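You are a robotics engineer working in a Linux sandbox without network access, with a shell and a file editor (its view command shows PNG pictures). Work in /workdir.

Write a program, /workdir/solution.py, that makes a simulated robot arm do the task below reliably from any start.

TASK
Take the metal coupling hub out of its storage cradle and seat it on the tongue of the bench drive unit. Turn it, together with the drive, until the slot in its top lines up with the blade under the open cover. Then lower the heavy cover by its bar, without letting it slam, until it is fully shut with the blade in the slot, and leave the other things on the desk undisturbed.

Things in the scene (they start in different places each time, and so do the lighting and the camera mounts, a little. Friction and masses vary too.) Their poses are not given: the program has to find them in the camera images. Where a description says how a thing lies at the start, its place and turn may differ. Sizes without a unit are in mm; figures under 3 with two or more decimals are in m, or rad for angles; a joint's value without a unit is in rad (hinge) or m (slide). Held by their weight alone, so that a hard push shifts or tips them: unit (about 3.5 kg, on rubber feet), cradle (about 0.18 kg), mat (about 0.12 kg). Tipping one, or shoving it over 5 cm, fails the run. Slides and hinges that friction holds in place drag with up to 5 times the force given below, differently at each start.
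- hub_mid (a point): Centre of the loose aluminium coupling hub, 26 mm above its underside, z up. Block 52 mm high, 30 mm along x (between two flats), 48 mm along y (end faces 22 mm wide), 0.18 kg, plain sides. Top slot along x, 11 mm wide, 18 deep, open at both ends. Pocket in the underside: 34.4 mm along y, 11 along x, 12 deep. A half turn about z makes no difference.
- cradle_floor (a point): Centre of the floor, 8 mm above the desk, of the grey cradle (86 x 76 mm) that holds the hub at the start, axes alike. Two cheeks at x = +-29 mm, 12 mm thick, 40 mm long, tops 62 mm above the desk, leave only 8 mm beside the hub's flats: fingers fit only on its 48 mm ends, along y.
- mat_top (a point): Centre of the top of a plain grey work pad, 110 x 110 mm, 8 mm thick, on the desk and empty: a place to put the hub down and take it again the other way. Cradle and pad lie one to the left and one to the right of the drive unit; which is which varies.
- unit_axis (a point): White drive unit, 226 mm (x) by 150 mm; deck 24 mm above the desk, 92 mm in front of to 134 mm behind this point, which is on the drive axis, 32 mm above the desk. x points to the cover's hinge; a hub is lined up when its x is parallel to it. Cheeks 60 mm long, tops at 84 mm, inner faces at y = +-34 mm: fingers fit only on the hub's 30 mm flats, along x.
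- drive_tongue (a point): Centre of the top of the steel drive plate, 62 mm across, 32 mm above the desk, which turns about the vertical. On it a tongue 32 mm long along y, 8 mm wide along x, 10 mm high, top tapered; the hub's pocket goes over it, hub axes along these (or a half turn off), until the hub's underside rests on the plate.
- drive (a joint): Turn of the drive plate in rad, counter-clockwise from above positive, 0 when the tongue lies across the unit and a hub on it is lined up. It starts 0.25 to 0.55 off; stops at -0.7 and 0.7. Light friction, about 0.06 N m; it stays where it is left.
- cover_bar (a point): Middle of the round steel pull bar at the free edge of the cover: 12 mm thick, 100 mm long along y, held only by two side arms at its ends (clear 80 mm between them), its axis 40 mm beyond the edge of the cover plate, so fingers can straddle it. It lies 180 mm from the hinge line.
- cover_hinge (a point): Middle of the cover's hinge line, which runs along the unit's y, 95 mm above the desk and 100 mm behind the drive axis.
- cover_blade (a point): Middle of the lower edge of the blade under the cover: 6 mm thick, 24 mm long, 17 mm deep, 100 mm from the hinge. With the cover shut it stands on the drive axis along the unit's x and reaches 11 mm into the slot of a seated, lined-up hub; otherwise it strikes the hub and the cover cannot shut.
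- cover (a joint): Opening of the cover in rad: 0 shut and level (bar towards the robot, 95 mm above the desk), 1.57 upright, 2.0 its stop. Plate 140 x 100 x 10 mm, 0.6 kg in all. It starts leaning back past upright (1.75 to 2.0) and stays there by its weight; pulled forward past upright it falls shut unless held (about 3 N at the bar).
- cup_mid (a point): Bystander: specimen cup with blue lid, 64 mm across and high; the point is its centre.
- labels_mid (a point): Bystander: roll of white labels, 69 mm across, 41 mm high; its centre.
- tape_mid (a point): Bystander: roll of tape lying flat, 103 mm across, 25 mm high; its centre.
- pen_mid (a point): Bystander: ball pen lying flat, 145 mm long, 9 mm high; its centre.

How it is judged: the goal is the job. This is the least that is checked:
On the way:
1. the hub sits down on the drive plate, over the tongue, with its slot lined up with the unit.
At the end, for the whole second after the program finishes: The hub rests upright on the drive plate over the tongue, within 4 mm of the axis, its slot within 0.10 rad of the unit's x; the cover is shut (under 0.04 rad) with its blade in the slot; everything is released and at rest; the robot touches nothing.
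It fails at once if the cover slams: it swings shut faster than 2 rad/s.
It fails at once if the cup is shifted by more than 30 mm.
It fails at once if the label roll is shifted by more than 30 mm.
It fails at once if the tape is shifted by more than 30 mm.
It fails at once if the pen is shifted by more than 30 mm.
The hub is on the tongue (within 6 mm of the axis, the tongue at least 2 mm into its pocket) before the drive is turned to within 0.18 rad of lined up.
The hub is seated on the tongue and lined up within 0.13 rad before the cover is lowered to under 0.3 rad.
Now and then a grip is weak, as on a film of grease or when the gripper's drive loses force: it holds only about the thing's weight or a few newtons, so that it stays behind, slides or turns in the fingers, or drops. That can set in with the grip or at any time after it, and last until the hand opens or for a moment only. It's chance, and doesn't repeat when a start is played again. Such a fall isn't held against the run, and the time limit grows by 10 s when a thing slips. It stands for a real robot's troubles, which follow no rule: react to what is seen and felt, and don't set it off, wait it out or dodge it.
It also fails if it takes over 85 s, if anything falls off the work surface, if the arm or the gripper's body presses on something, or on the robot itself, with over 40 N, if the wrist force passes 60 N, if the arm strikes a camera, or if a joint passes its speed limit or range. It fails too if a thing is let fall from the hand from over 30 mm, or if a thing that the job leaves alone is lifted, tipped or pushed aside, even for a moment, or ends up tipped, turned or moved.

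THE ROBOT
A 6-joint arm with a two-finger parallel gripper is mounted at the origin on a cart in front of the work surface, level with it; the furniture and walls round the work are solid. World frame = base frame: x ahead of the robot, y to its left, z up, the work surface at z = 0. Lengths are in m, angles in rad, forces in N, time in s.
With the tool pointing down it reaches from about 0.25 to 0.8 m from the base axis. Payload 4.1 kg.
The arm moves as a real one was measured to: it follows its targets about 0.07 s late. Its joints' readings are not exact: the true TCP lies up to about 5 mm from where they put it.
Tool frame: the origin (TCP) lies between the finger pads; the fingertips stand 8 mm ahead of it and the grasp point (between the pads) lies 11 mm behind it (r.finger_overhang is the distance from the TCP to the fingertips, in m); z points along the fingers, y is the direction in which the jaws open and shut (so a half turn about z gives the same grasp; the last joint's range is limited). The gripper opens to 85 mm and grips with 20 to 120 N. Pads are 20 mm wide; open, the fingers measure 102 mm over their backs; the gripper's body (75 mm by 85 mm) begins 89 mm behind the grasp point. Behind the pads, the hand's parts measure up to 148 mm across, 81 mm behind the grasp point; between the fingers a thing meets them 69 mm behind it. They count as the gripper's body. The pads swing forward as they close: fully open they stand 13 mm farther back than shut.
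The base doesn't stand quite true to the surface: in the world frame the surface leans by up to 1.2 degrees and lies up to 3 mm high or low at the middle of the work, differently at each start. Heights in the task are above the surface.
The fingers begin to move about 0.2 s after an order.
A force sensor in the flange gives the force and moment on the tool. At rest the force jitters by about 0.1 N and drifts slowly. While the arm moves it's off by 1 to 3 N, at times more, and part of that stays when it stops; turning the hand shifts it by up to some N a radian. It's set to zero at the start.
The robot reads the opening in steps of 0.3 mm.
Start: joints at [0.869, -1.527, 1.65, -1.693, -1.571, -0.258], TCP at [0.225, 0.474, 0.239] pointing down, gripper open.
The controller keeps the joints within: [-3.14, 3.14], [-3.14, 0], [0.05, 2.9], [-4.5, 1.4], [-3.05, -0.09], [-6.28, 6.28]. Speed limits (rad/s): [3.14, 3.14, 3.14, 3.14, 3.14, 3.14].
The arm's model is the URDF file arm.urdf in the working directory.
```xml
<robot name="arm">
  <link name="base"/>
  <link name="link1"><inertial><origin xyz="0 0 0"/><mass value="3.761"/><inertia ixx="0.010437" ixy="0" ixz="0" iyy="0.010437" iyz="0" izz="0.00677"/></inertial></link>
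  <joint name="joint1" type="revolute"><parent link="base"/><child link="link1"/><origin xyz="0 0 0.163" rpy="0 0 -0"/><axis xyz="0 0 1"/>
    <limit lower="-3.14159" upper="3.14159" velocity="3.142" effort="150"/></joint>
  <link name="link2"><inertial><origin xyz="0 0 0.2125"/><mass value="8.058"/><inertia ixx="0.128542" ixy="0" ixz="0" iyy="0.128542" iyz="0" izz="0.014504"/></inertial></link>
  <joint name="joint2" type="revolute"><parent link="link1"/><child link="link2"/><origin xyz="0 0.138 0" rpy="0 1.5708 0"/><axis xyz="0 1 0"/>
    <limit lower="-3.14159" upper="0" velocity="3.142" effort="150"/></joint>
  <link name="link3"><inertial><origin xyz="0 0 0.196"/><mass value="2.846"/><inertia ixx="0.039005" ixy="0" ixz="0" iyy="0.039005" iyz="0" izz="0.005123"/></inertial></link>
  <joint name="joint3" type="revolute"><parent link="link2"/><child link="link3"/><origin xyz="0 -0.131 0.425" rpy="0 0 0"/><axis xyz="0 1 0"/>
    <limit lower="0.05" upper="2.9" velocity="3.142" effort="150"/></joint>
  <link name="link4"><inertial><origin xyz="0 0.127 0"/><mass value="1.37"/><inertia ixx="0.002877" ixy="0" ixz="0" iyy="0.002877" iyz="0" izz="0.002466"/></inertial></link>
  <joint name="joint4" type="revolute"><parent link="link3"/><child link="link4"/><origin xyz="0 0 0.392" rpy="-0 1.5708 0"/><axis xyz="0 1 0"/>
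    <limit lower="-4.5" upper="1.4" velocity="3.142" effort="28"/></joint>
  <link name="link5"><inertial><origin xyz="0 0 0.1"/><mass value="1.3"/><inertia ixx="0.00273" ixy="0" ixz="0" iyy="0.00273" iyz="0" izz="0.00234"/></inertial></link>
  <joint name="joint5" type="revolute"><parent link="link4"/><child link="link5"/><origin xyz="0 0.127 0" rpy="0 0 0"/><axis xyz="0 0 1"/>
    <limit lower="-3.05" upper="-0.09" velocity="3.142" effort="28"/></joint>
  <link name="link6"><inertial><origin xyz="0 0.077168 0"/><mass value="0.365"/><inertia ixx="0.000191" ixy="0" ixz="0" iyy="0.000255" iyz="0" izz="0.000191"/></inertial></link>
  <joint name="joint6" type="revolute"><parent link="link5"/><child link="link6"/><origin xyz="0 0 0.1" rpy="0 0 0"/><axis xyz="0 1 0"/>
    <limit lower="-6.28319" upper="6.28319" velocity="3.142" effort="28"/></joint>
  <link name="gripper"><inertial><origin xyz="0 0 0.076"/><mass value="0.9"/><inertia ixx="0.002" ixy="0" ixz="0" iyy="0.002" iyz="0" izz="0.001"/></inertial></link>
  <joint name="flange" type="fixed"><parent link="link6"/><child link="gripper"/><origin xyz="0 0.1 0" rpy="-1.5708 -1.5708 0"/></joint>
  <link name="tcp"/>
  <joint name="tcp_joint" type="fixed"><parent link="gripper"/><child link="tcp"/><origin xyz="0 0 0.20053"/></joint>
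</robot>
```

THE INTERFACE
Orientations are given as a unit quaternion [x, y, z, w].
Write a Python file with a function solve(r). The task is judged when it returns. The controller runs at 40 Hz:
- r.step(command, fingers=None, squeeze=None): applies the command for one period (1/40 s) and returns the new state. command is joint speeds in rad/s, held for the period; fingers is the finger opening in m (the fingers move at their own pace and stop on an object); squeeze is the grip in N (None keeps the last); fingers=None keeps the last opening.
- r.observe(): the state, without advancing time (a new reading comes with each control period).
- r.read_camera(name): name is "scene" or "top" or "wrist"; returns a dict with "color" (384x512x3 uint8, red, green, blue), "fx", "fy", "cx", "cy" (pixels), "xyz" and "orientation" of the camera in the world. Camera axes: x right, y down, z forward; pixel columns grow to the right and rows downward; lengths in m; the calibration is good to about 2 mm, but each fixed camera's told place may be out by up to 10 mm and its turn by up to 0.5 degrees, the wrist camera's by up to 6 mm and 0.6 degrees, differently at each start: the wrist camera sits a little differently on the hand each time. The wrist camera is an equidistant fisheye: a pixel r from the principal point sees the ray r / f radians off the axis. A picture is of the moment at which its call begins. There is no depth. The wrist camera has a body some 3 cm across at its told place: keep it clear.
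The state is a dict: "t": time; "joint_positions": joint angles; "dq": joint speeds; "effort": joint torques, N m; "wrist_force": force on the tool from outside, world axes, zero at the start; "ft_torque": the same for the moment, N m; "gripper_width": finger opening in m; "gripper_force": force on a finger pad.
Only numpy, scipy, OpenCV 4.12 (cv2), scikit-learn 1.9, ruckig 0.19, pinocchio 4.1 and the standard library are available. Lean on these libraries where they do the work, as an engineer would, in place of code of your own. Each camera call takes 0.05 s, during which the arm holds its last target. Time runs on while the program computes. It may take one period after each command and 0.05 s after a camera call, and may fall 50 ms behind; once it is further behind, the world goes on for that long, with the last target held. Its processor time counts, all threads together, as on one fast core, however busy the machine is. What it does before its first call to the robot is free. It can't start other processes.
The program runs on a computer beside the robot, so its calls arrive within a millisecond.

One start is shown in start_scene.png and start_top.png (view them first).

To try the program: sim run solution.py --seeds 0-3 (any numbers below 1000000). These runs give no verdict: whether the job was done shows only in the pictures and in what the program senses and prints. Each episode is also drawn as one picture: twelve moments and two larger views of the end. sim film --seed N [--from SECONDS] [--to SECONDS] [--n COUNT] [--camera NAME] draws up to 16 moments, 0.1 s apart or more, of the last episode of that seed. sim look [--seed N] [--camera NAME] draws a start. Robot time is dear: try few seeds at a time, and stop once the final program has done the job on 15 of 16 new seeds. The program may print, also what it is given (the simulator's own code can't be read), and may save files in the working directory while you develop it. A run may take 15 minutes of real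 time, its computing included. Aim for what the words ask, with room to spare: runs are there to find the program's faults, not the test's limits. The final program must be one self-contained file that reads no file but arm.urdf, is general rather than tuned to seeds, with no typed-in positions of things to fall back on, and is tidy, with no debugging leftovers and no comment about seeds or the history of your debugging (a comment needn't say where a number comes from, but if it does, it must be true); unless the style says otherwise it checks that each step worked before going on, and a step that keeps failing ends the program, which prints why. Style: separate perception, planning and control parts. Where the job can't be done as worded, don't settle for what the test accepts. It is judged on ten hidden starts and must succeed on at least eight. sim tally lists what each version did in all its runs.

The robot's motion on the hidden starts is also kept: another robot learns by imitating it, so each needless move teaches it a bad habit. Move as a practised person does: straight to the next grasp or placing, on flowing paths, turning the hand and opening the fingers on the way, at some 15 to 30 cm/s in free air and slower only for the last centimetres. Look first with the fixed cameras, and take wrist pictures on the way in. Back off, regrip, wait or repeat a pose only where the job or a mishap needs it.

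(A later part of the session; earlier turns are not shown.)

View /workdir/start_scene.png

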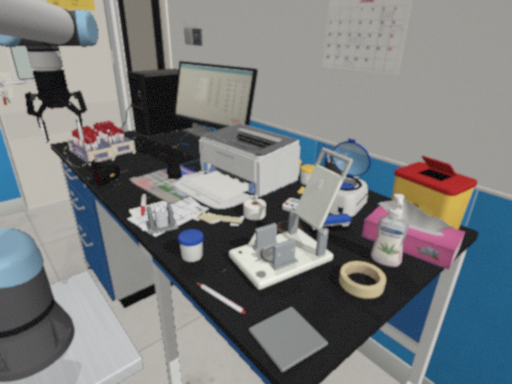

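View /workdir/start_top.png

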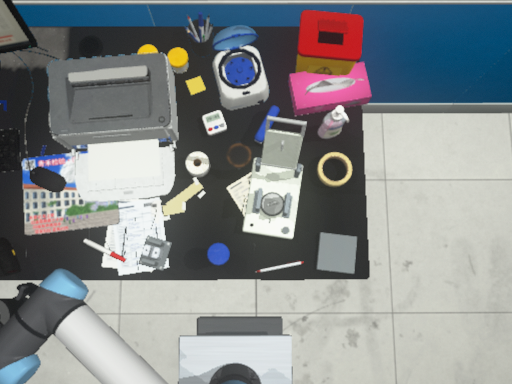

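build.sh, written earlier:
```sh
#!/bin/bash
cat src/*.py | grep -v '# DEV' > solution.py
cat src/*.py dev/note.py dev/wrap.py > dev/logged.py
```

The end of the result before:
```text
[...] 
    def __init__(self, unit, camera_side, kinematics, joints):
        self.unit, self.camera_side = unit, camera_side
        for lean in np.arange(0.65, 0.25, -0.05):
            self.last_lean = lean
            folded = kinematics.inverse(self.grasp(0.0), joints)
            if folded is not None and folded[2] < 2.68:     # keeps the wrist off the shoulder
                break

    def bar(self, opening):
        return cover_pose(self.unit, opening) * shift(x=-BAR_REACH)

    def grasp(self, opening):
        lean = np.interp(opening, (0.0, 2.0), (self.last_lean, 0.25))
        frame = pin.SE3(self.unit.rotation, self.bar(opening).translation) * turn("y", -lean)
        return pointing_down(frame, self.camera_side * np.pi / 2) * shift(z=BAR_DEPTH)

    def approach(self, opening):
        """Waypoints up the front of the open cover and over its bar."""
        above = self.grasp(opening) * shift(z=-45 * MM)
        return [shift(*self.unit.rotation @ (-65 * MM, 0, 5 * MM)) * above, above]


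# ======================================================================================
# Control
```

```bash
cd /workdir; PYTHONPATH=dev python3 - <<'E'
from ed import Ed
with Ed('1_perception.py') as e:
    e.sub("def find_drive_angle(view, unit, screens=()):","def find_drive_angle(view, unit):");e.sub("[(UNIT, unit), *screens])\n    if seen","[(UNIT, unit)])\n    if seen")
    e.between("def loop(","def disc(",'''def rectangle(x0, x1, y0, y1, z, spacing):
    corners = [(x0, y0, z), (x1, y0, z), (x1, y1, z), (x0, y1, z), (x0, y0, z)]
    return np.vstack([line(a, b, spacing) for a, b in zip(corners, corners[1:])])


''')
E
dev/build.sh; md5sum solution.py; sim run solution.py --seeds 200-207 | sed 's/(forces smoothed.*limit)//' | grep -v printed
```

```text
d7b4e0503e3cf6ad804403cfec7441b3  solution.py
seed 200: ran (22.15 s, 0.45 s of it while the program computed)
  peaks : {'wrist_N': 18.86, 'joint_speed': 0.57}
    Done: hub 0.3 mm off the axis, slot at 0.019 rad, cover shut at 0.001 rad
seed 201: ran (21.4 s, 0.42 s of it while the program computed)
  peaks : {'wrist_N': 19.16, 'joint_speed': 0.57}
    Done: hub 0.2 mm off the axis, slot at -0.000 rad, cover shut at 0.007 rad
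seed 202: ran (24.69 s, 0.39 s of it while the program computed)
  peaks : {'wrist_N': 17.33, 'joint_speed': 0.57}
    Done: hub 0.3 mm off the axis, slot at -0.004 rad, cover shut at -0.000 rad
seed 203: ran (22.19 s, 0.37 s of it while the program computed)
  peaks : {'wrist_N': 15.28, 'joint_speed': 0.57}
    Done: hub 0.7 mm off the axis, slot at 0.018 rad, cover shut at -0.000 rad
seed 204: ran (24.3 s, 0.38 s of it while the program computed)
  peaks : {'wrist_N': 17.63, 'joint_speed': 0.57}
    Done: hub 0.5 mm off the axis, slot at -0.007 rad, cover shut at 0.006 rad
seed 205: ran (22.04 s, 0.42 s of it while the program computed)
  peaks : {'wrist_N': 18.05, 'joint_speed': 0.57}
    Done: hub 0.4 mm off the axis, slot at 0.006 rad, cover shut at -0.000 rad
seed 206: ran (24.03 s, 0.41 s of it while the program computed)
  peaks : {'wrist_N': 14.65, 'joint_speed': 0.57}
    Done: hub 0.5 mm off the axis, slot at 0.015 rad, cover shut at 0.008 rad
seed 207: ran (24.35 s, 0.4 s of it while the program computed)
  peaks : {'wrist_N': 15.57, 'joint_speed': 0.57}
    Done: hub 2.6 mm off the axis, slot at 0.001 rad, cover shut at 0.004 rad
seed 200 drawn, picture: /workdir/pics/film_67_200.png
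seed 201 drawn, picture: /workdir/pics/film_67_201.png
seed 202 drawn, picture: /workdir/pics/film_67_202.png
seed 203 drawn, picture: /workdir/pics/film_67_203.png
seed 204 drawn, picture: /workdir/pics/film_67_204.png
seed 205 drawn, picture: /workdir/pics/film_67_205.png
seed 206 drawn, picture: /workdir/pics/film_67_206.png
seed 207 drawn, picture: /workdir/pics/film_67_207.png
8 run
```

```bash
cd /workdir; sim run solution.py --seeds 208-215 | sed 's/(forces smoothed.*limit)//' | grep -v -e printed -e drawn; python3 - <<'E'
import cv2,glob,numpy as np
for name,rg in(('a',range(200,208)),('b',range(208,216))):
    T=[]
    for s in rg:
        im=cv2.imread(glob.glob(f'pics/film_*_{s}.png')[0])
        a=cv2.resize(im[85:225,60:270],(420,280),interpolation=2);b=cv2.resize(im[535:675,960:1170],(420,280),interpolation=2)
        w=cv2.resize(im[760:1010,130:430],(336,280));t=cv2.resize(im[790:1020,720:1060],(414,280))
        r=np.hstack([a,b,w,t]);cv2.putText(r,str(s),(5,270),0,.8,(0,255,0),2);T.append(r)
    cv2.imwrite(f'pics/end_{name}.png',cv2.resize(np.vstack(T),None,fx=.88,fy=.88,interpolation=3))
E
sim film --seed 207 --from 19.5 --to 24 --n 16
```

View /workdir/pics/end_a.png

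View /workdir/pics/end_b.png

```text
seed 208: ran (23.7 s, 0.4 s of it while the program computed)
  peaks : {'wrist_N': 21.17, 'joint_speed': 0.57}
    Done: hub 0.6 mm off the axis, slot at -0.001 rad, cover shut at 0.001 rad
seed 209: ran (25.05 s, 0.35 s of it while the program computed)
  peaks : {'wrist_N': 17.4, 'joint_speed': 0.57}
    Done: hub 0.3 mm off the axis, slot at -0.002 rad, cover shut at 0.007 rad
seed 210: ran (26.93 s, 0.36 s of it while the program computed)
  peaks : {'wrist_N': 17.04, 'joint_speed': 0.57}
    Done: hub 1.7 mm off the axis, slot at 0.025 rad, cover shut at -0.002 rad
seed 211: ran (22.52 s, 0.42 s of it while the program computed)
  peaks : {'wrist_N': 18.45, 'joint_speed': 0.57}
    Done: hub 0.7 mm off the axis, slot at 0.002 rad, cover shut at -0.002 rad
seed 212: ran (23.61 s, 0.41 s of it while the program computed)
  peaks : {'wrist_N': 25.83, 'joint_speed': 0.57}
    Done: hub 0.6 mm off the axis, slot at 0.001 rad, cover shut at 0.000 rad
seed 213: ran (22.27 s, 0.42 s of it while the program computed)
  peaks : {'wrist_N': 20.39, 'joint_speed': 0.57}
    Done: hub 0.7 mm off the axis, slot at -0.001 rad, cover shut at -0.001 rad
seed 214: ran (25.94 s, 0.39 s of it while the program computed)
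  peaks : {'wrist_N': 18.5, 'joint_speed': 0.57}
    Done: hub 0.8 mm off the axis, slot at -0.002 rad, cover shut at -0.006 rad
seed 215: ran (23.82 s, 0.38 s of it while the program computed)
  peaks : {'wrist_N': 18.91, 'joint_speed': 0.57}
    Done: hub 0.4 mm off the axis, slot at 0.007 rad, cover shut at -0.010 rad
8 run
picture: /workdir/pics/part_0_207.png
```

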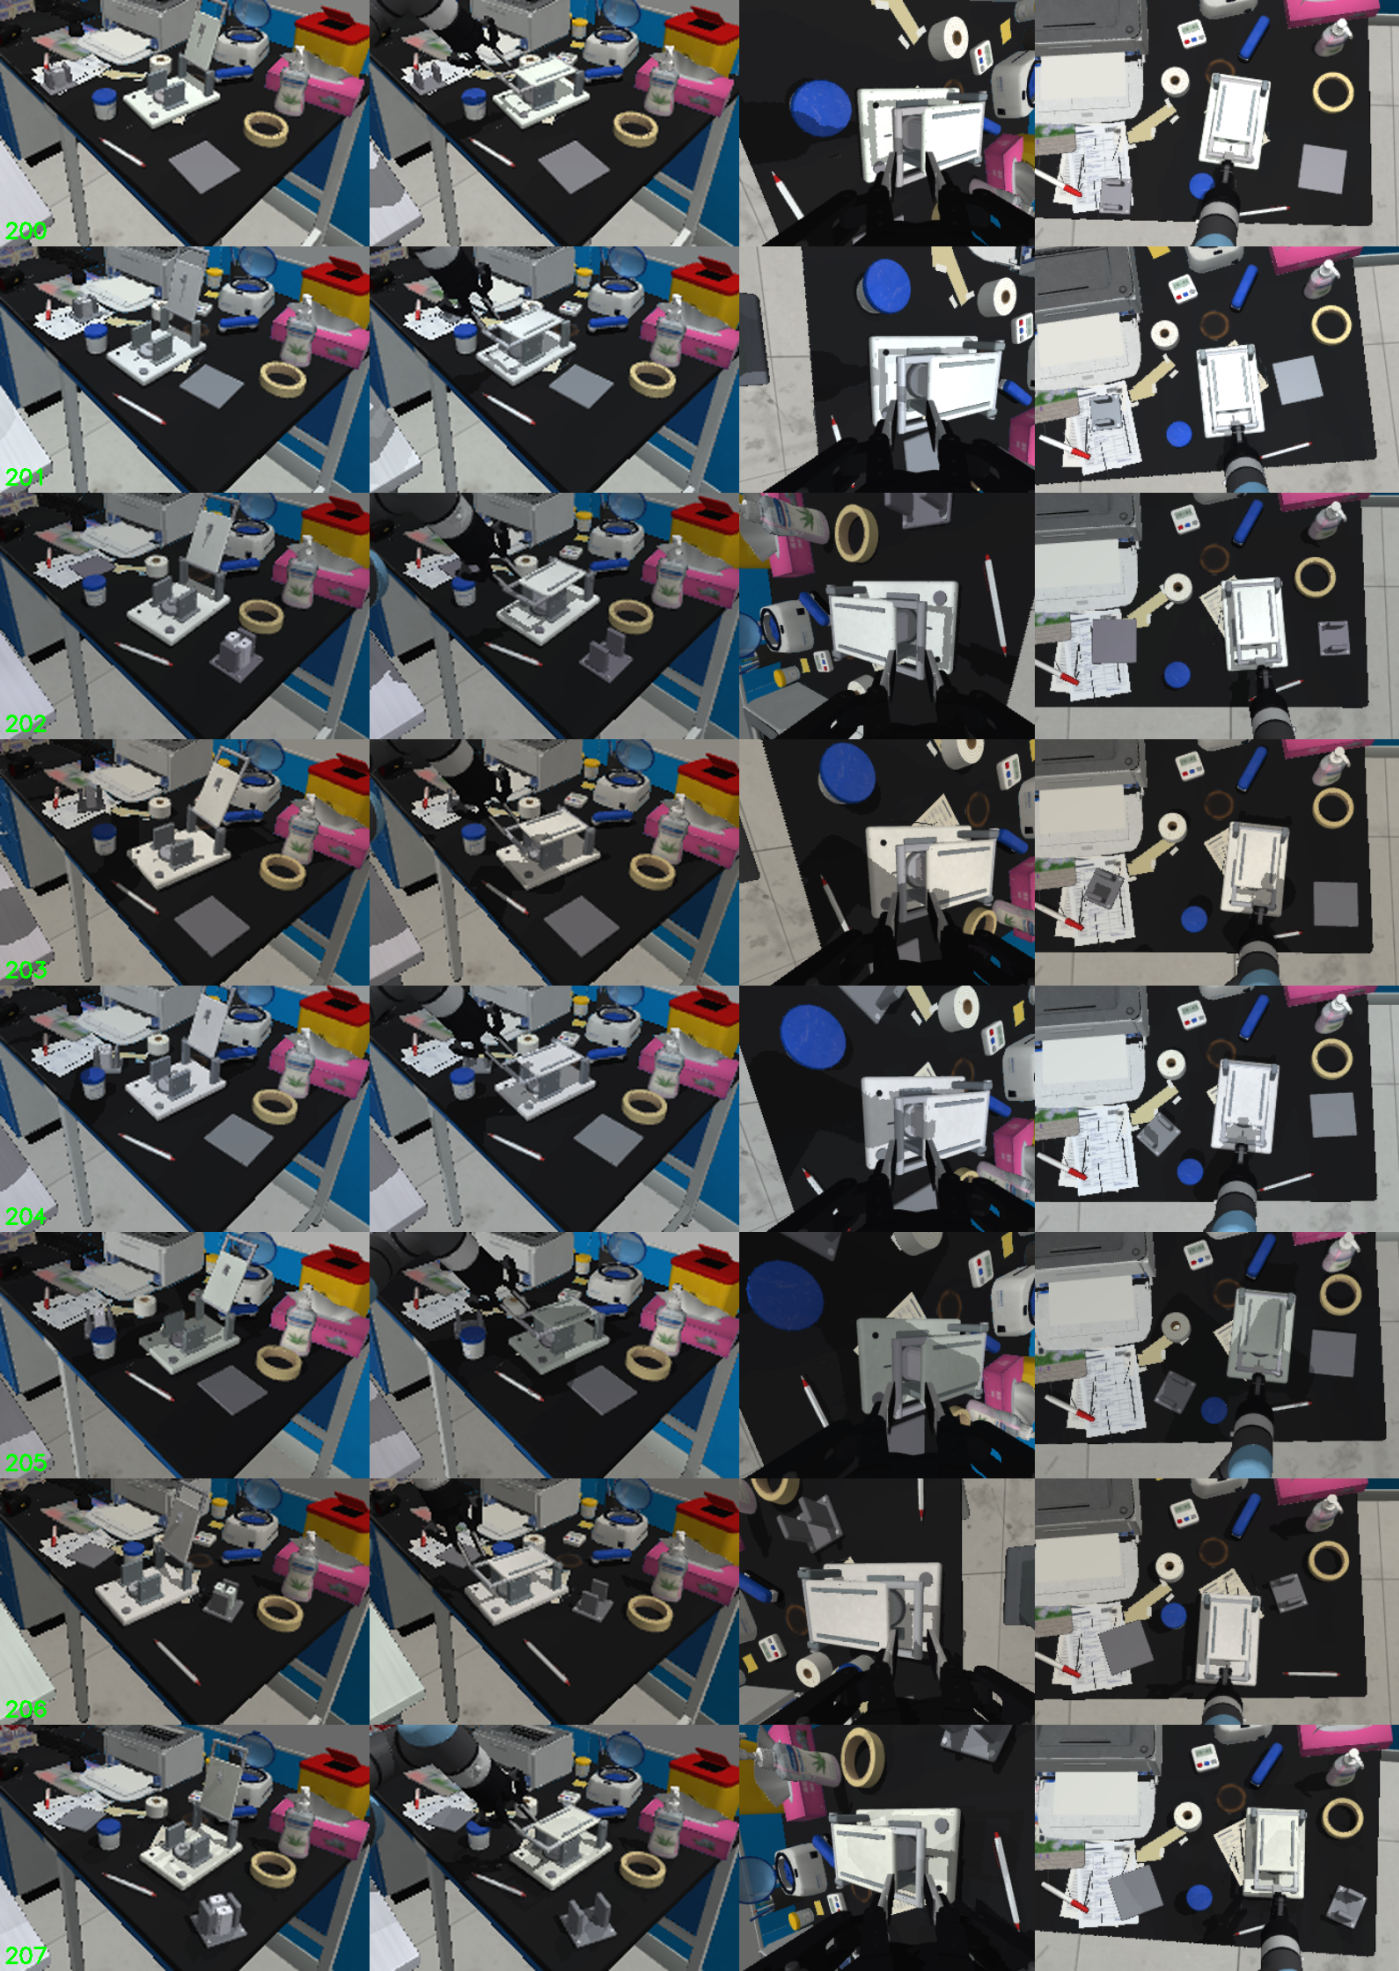

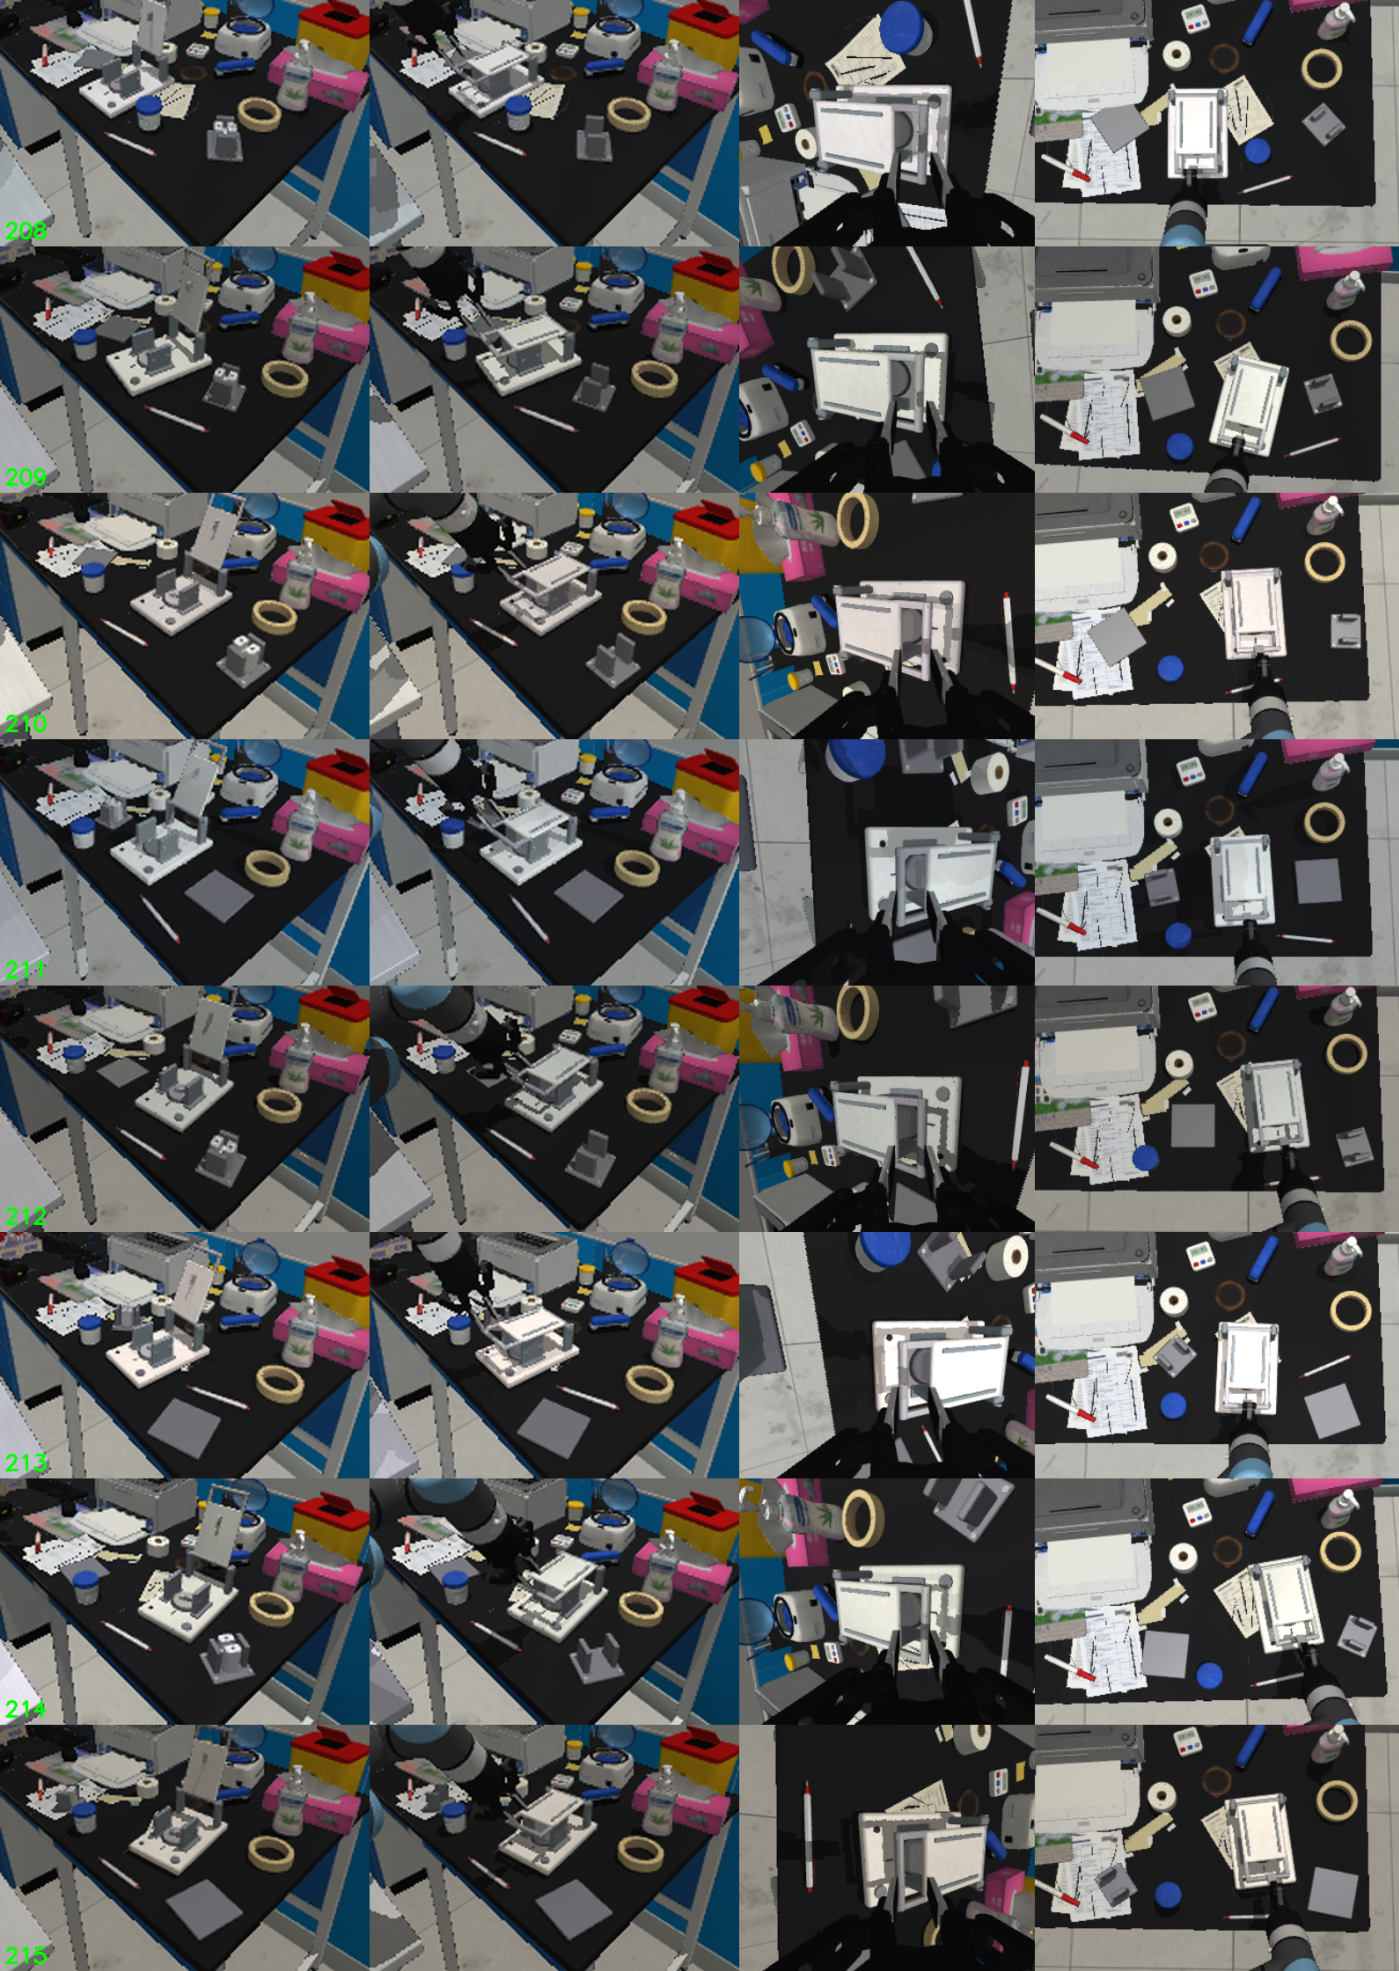

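View /workdir/pics/part_0_207.png

```bash
cd /workdir; sim tally | cut -c1-220; md5sum solution.py; grep -n -i -E 'note\(|seed|# DEV|worst|pickle' solution.py; python3 dev/tr.py data/drop_4.pkl 3 24.6 25.6
```

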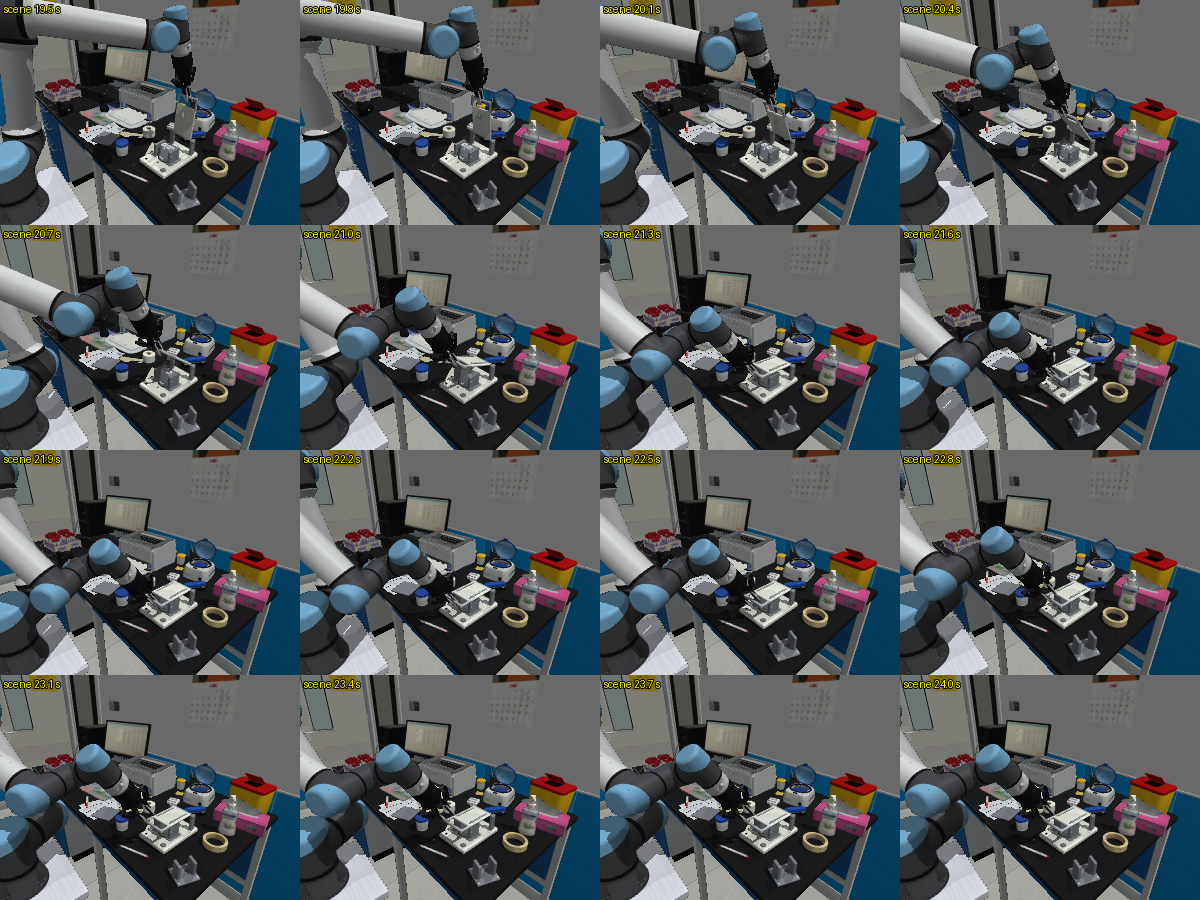

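```text
versions 1-1: 4 runs
version 2, dev/grab.py: 20 runs, on seeds 0-19; peak wrist force 0 N, highest fall 0 mm, largest shift of a thing to be left alone 0 mm
version 3, dev/survey.py: 4 runs, on seeds 1-2,11,14; peak wrist force 5 N, highest fall 0 mm, largest shift of a thing to be left alone 0 mm
version 4, dev/logged.py: 2 runs, on seeds 1,11; peak wrist force 25 N, highest fall 0 mm, largest shift of a thing to be left alone 0 mm
version 5, dev/logged.py: 6 runs, on seeds 6,9,12-14,16; peak wrist force 22 N, highest fall 0 mm, largest shift of a thing to be left alone 0 mm
version 6, dev/forced_drop.py: 4 runs, on seeds 0,2-3,5; peak wrist force 42 N, highest fall 71 mm, largest shift of a thing to be left alone 11 mm
version 7, dev/logged.py: 6 runs, on seeds 100-105; peak wrist force 22 N, highest fall 0 mm, largest shift of a thing to be left alone 0 mm
version 8, dev/forced_drop.py: 4 runs, on seeds 5,7-8,10; peak wrist force 39 N, highest fall 12 mm, largest shift of a thing to be left alone 15 mm
version 9, dev/forced_block.py: 1 runs, on seeds 2; peak wrist force 21 N, highest fall 0 mm, largest shift of a thing to be left alone 0 mm
version 10, dev/forced_drop.py: 3 runs, on seeds 7-8,17; peak wrist force 17 N, highest fall 44 mm, largest shift of a thing to be left alone 8 mm
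version 11, dev/forced_block.py: 1 runs, on seeds 2; peak wrist force 18 N, highest fall 0 mm, largest shift of a thing to be left alone 0 mm
version 12, dev/forced_drop.py: 4 runs, on seeds 4,8,15,18; peak wrist force 21 N, highest fall 24 mm, largest shift of a thing to be left alone 0 mm
version 13, solution.py as it stands: 16 runs, on seeds 200-215; peak wrist force 26 N, highest fall 0 mm, largest shift of a thing to be left alone 0 mm
d7b4e0503e3cf6ad804403cfec7441b3  solution.py
24.60 [481.3 -49.8  90.8] -1.727 [-2.7  6.4  4.7] [0.59 1.25 0.25] 9.5 32.6 0.03
24.68 [481.4 -49.8  90.8] -1.727 [-2.8  6.5  5.1] [0.6  1.21 0.26] 9.5 32.6 0.03
24.75 [481.3 -49.8  90.6] -1.727 [3.2 4.  0.5] [0.28 0.92 0.03] 19.4 0.0 0.03
24.82 [481.3 -49.9  90.6] -1.728 [3.5 4.  0.6] [0.28 0.91 0.02] 29.3 0.0 0.03
24.90 [480.8 -49.8  91.5] -1.728 [ 3.5  4.2 -0.4] [0.29 0.93 0.04] 29.9 0.0 0.03
24.98 [478.9 -49.5  95.3] -1.728 [ 3.5  3.1 -0.5] [0.29 0.94 0.03] 29.9 0.0 0.03
25.05 [475.  -48.8 103.9] -1.728 [ 4.1  3.1 -2.1] [0.29 0.94 0.03] 29.9 0.0 0.03
25.12 [469.7 -47.9 116.1] -1.728 [3.7 4.  0.5] [0.29 0.93 0.03] 29.9 0.0 0.03
25.20 [464.1 -47.  129.4] -1.728 [3.9 4.6 0.4] [0.27 0.92 0.03] 29.9 0.0 0.03
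25.27 [459.2 -46.2 141. ] -1.727 [2.8 5.  0.6] [0.27 0.9  0.03] 29.9 0.0 0.03
25.35 [456.  -45.6 148.4] -1.728 [3.4 4.2 1. ] [0.28 0.88 0.02] 29.9 0.0 0.03
25.43 [454.7 -45.4 151.3] -1.728 [2.8 4.2 0.5] [0.27 0.91 0.03] 29.9 0.0 0.03
```

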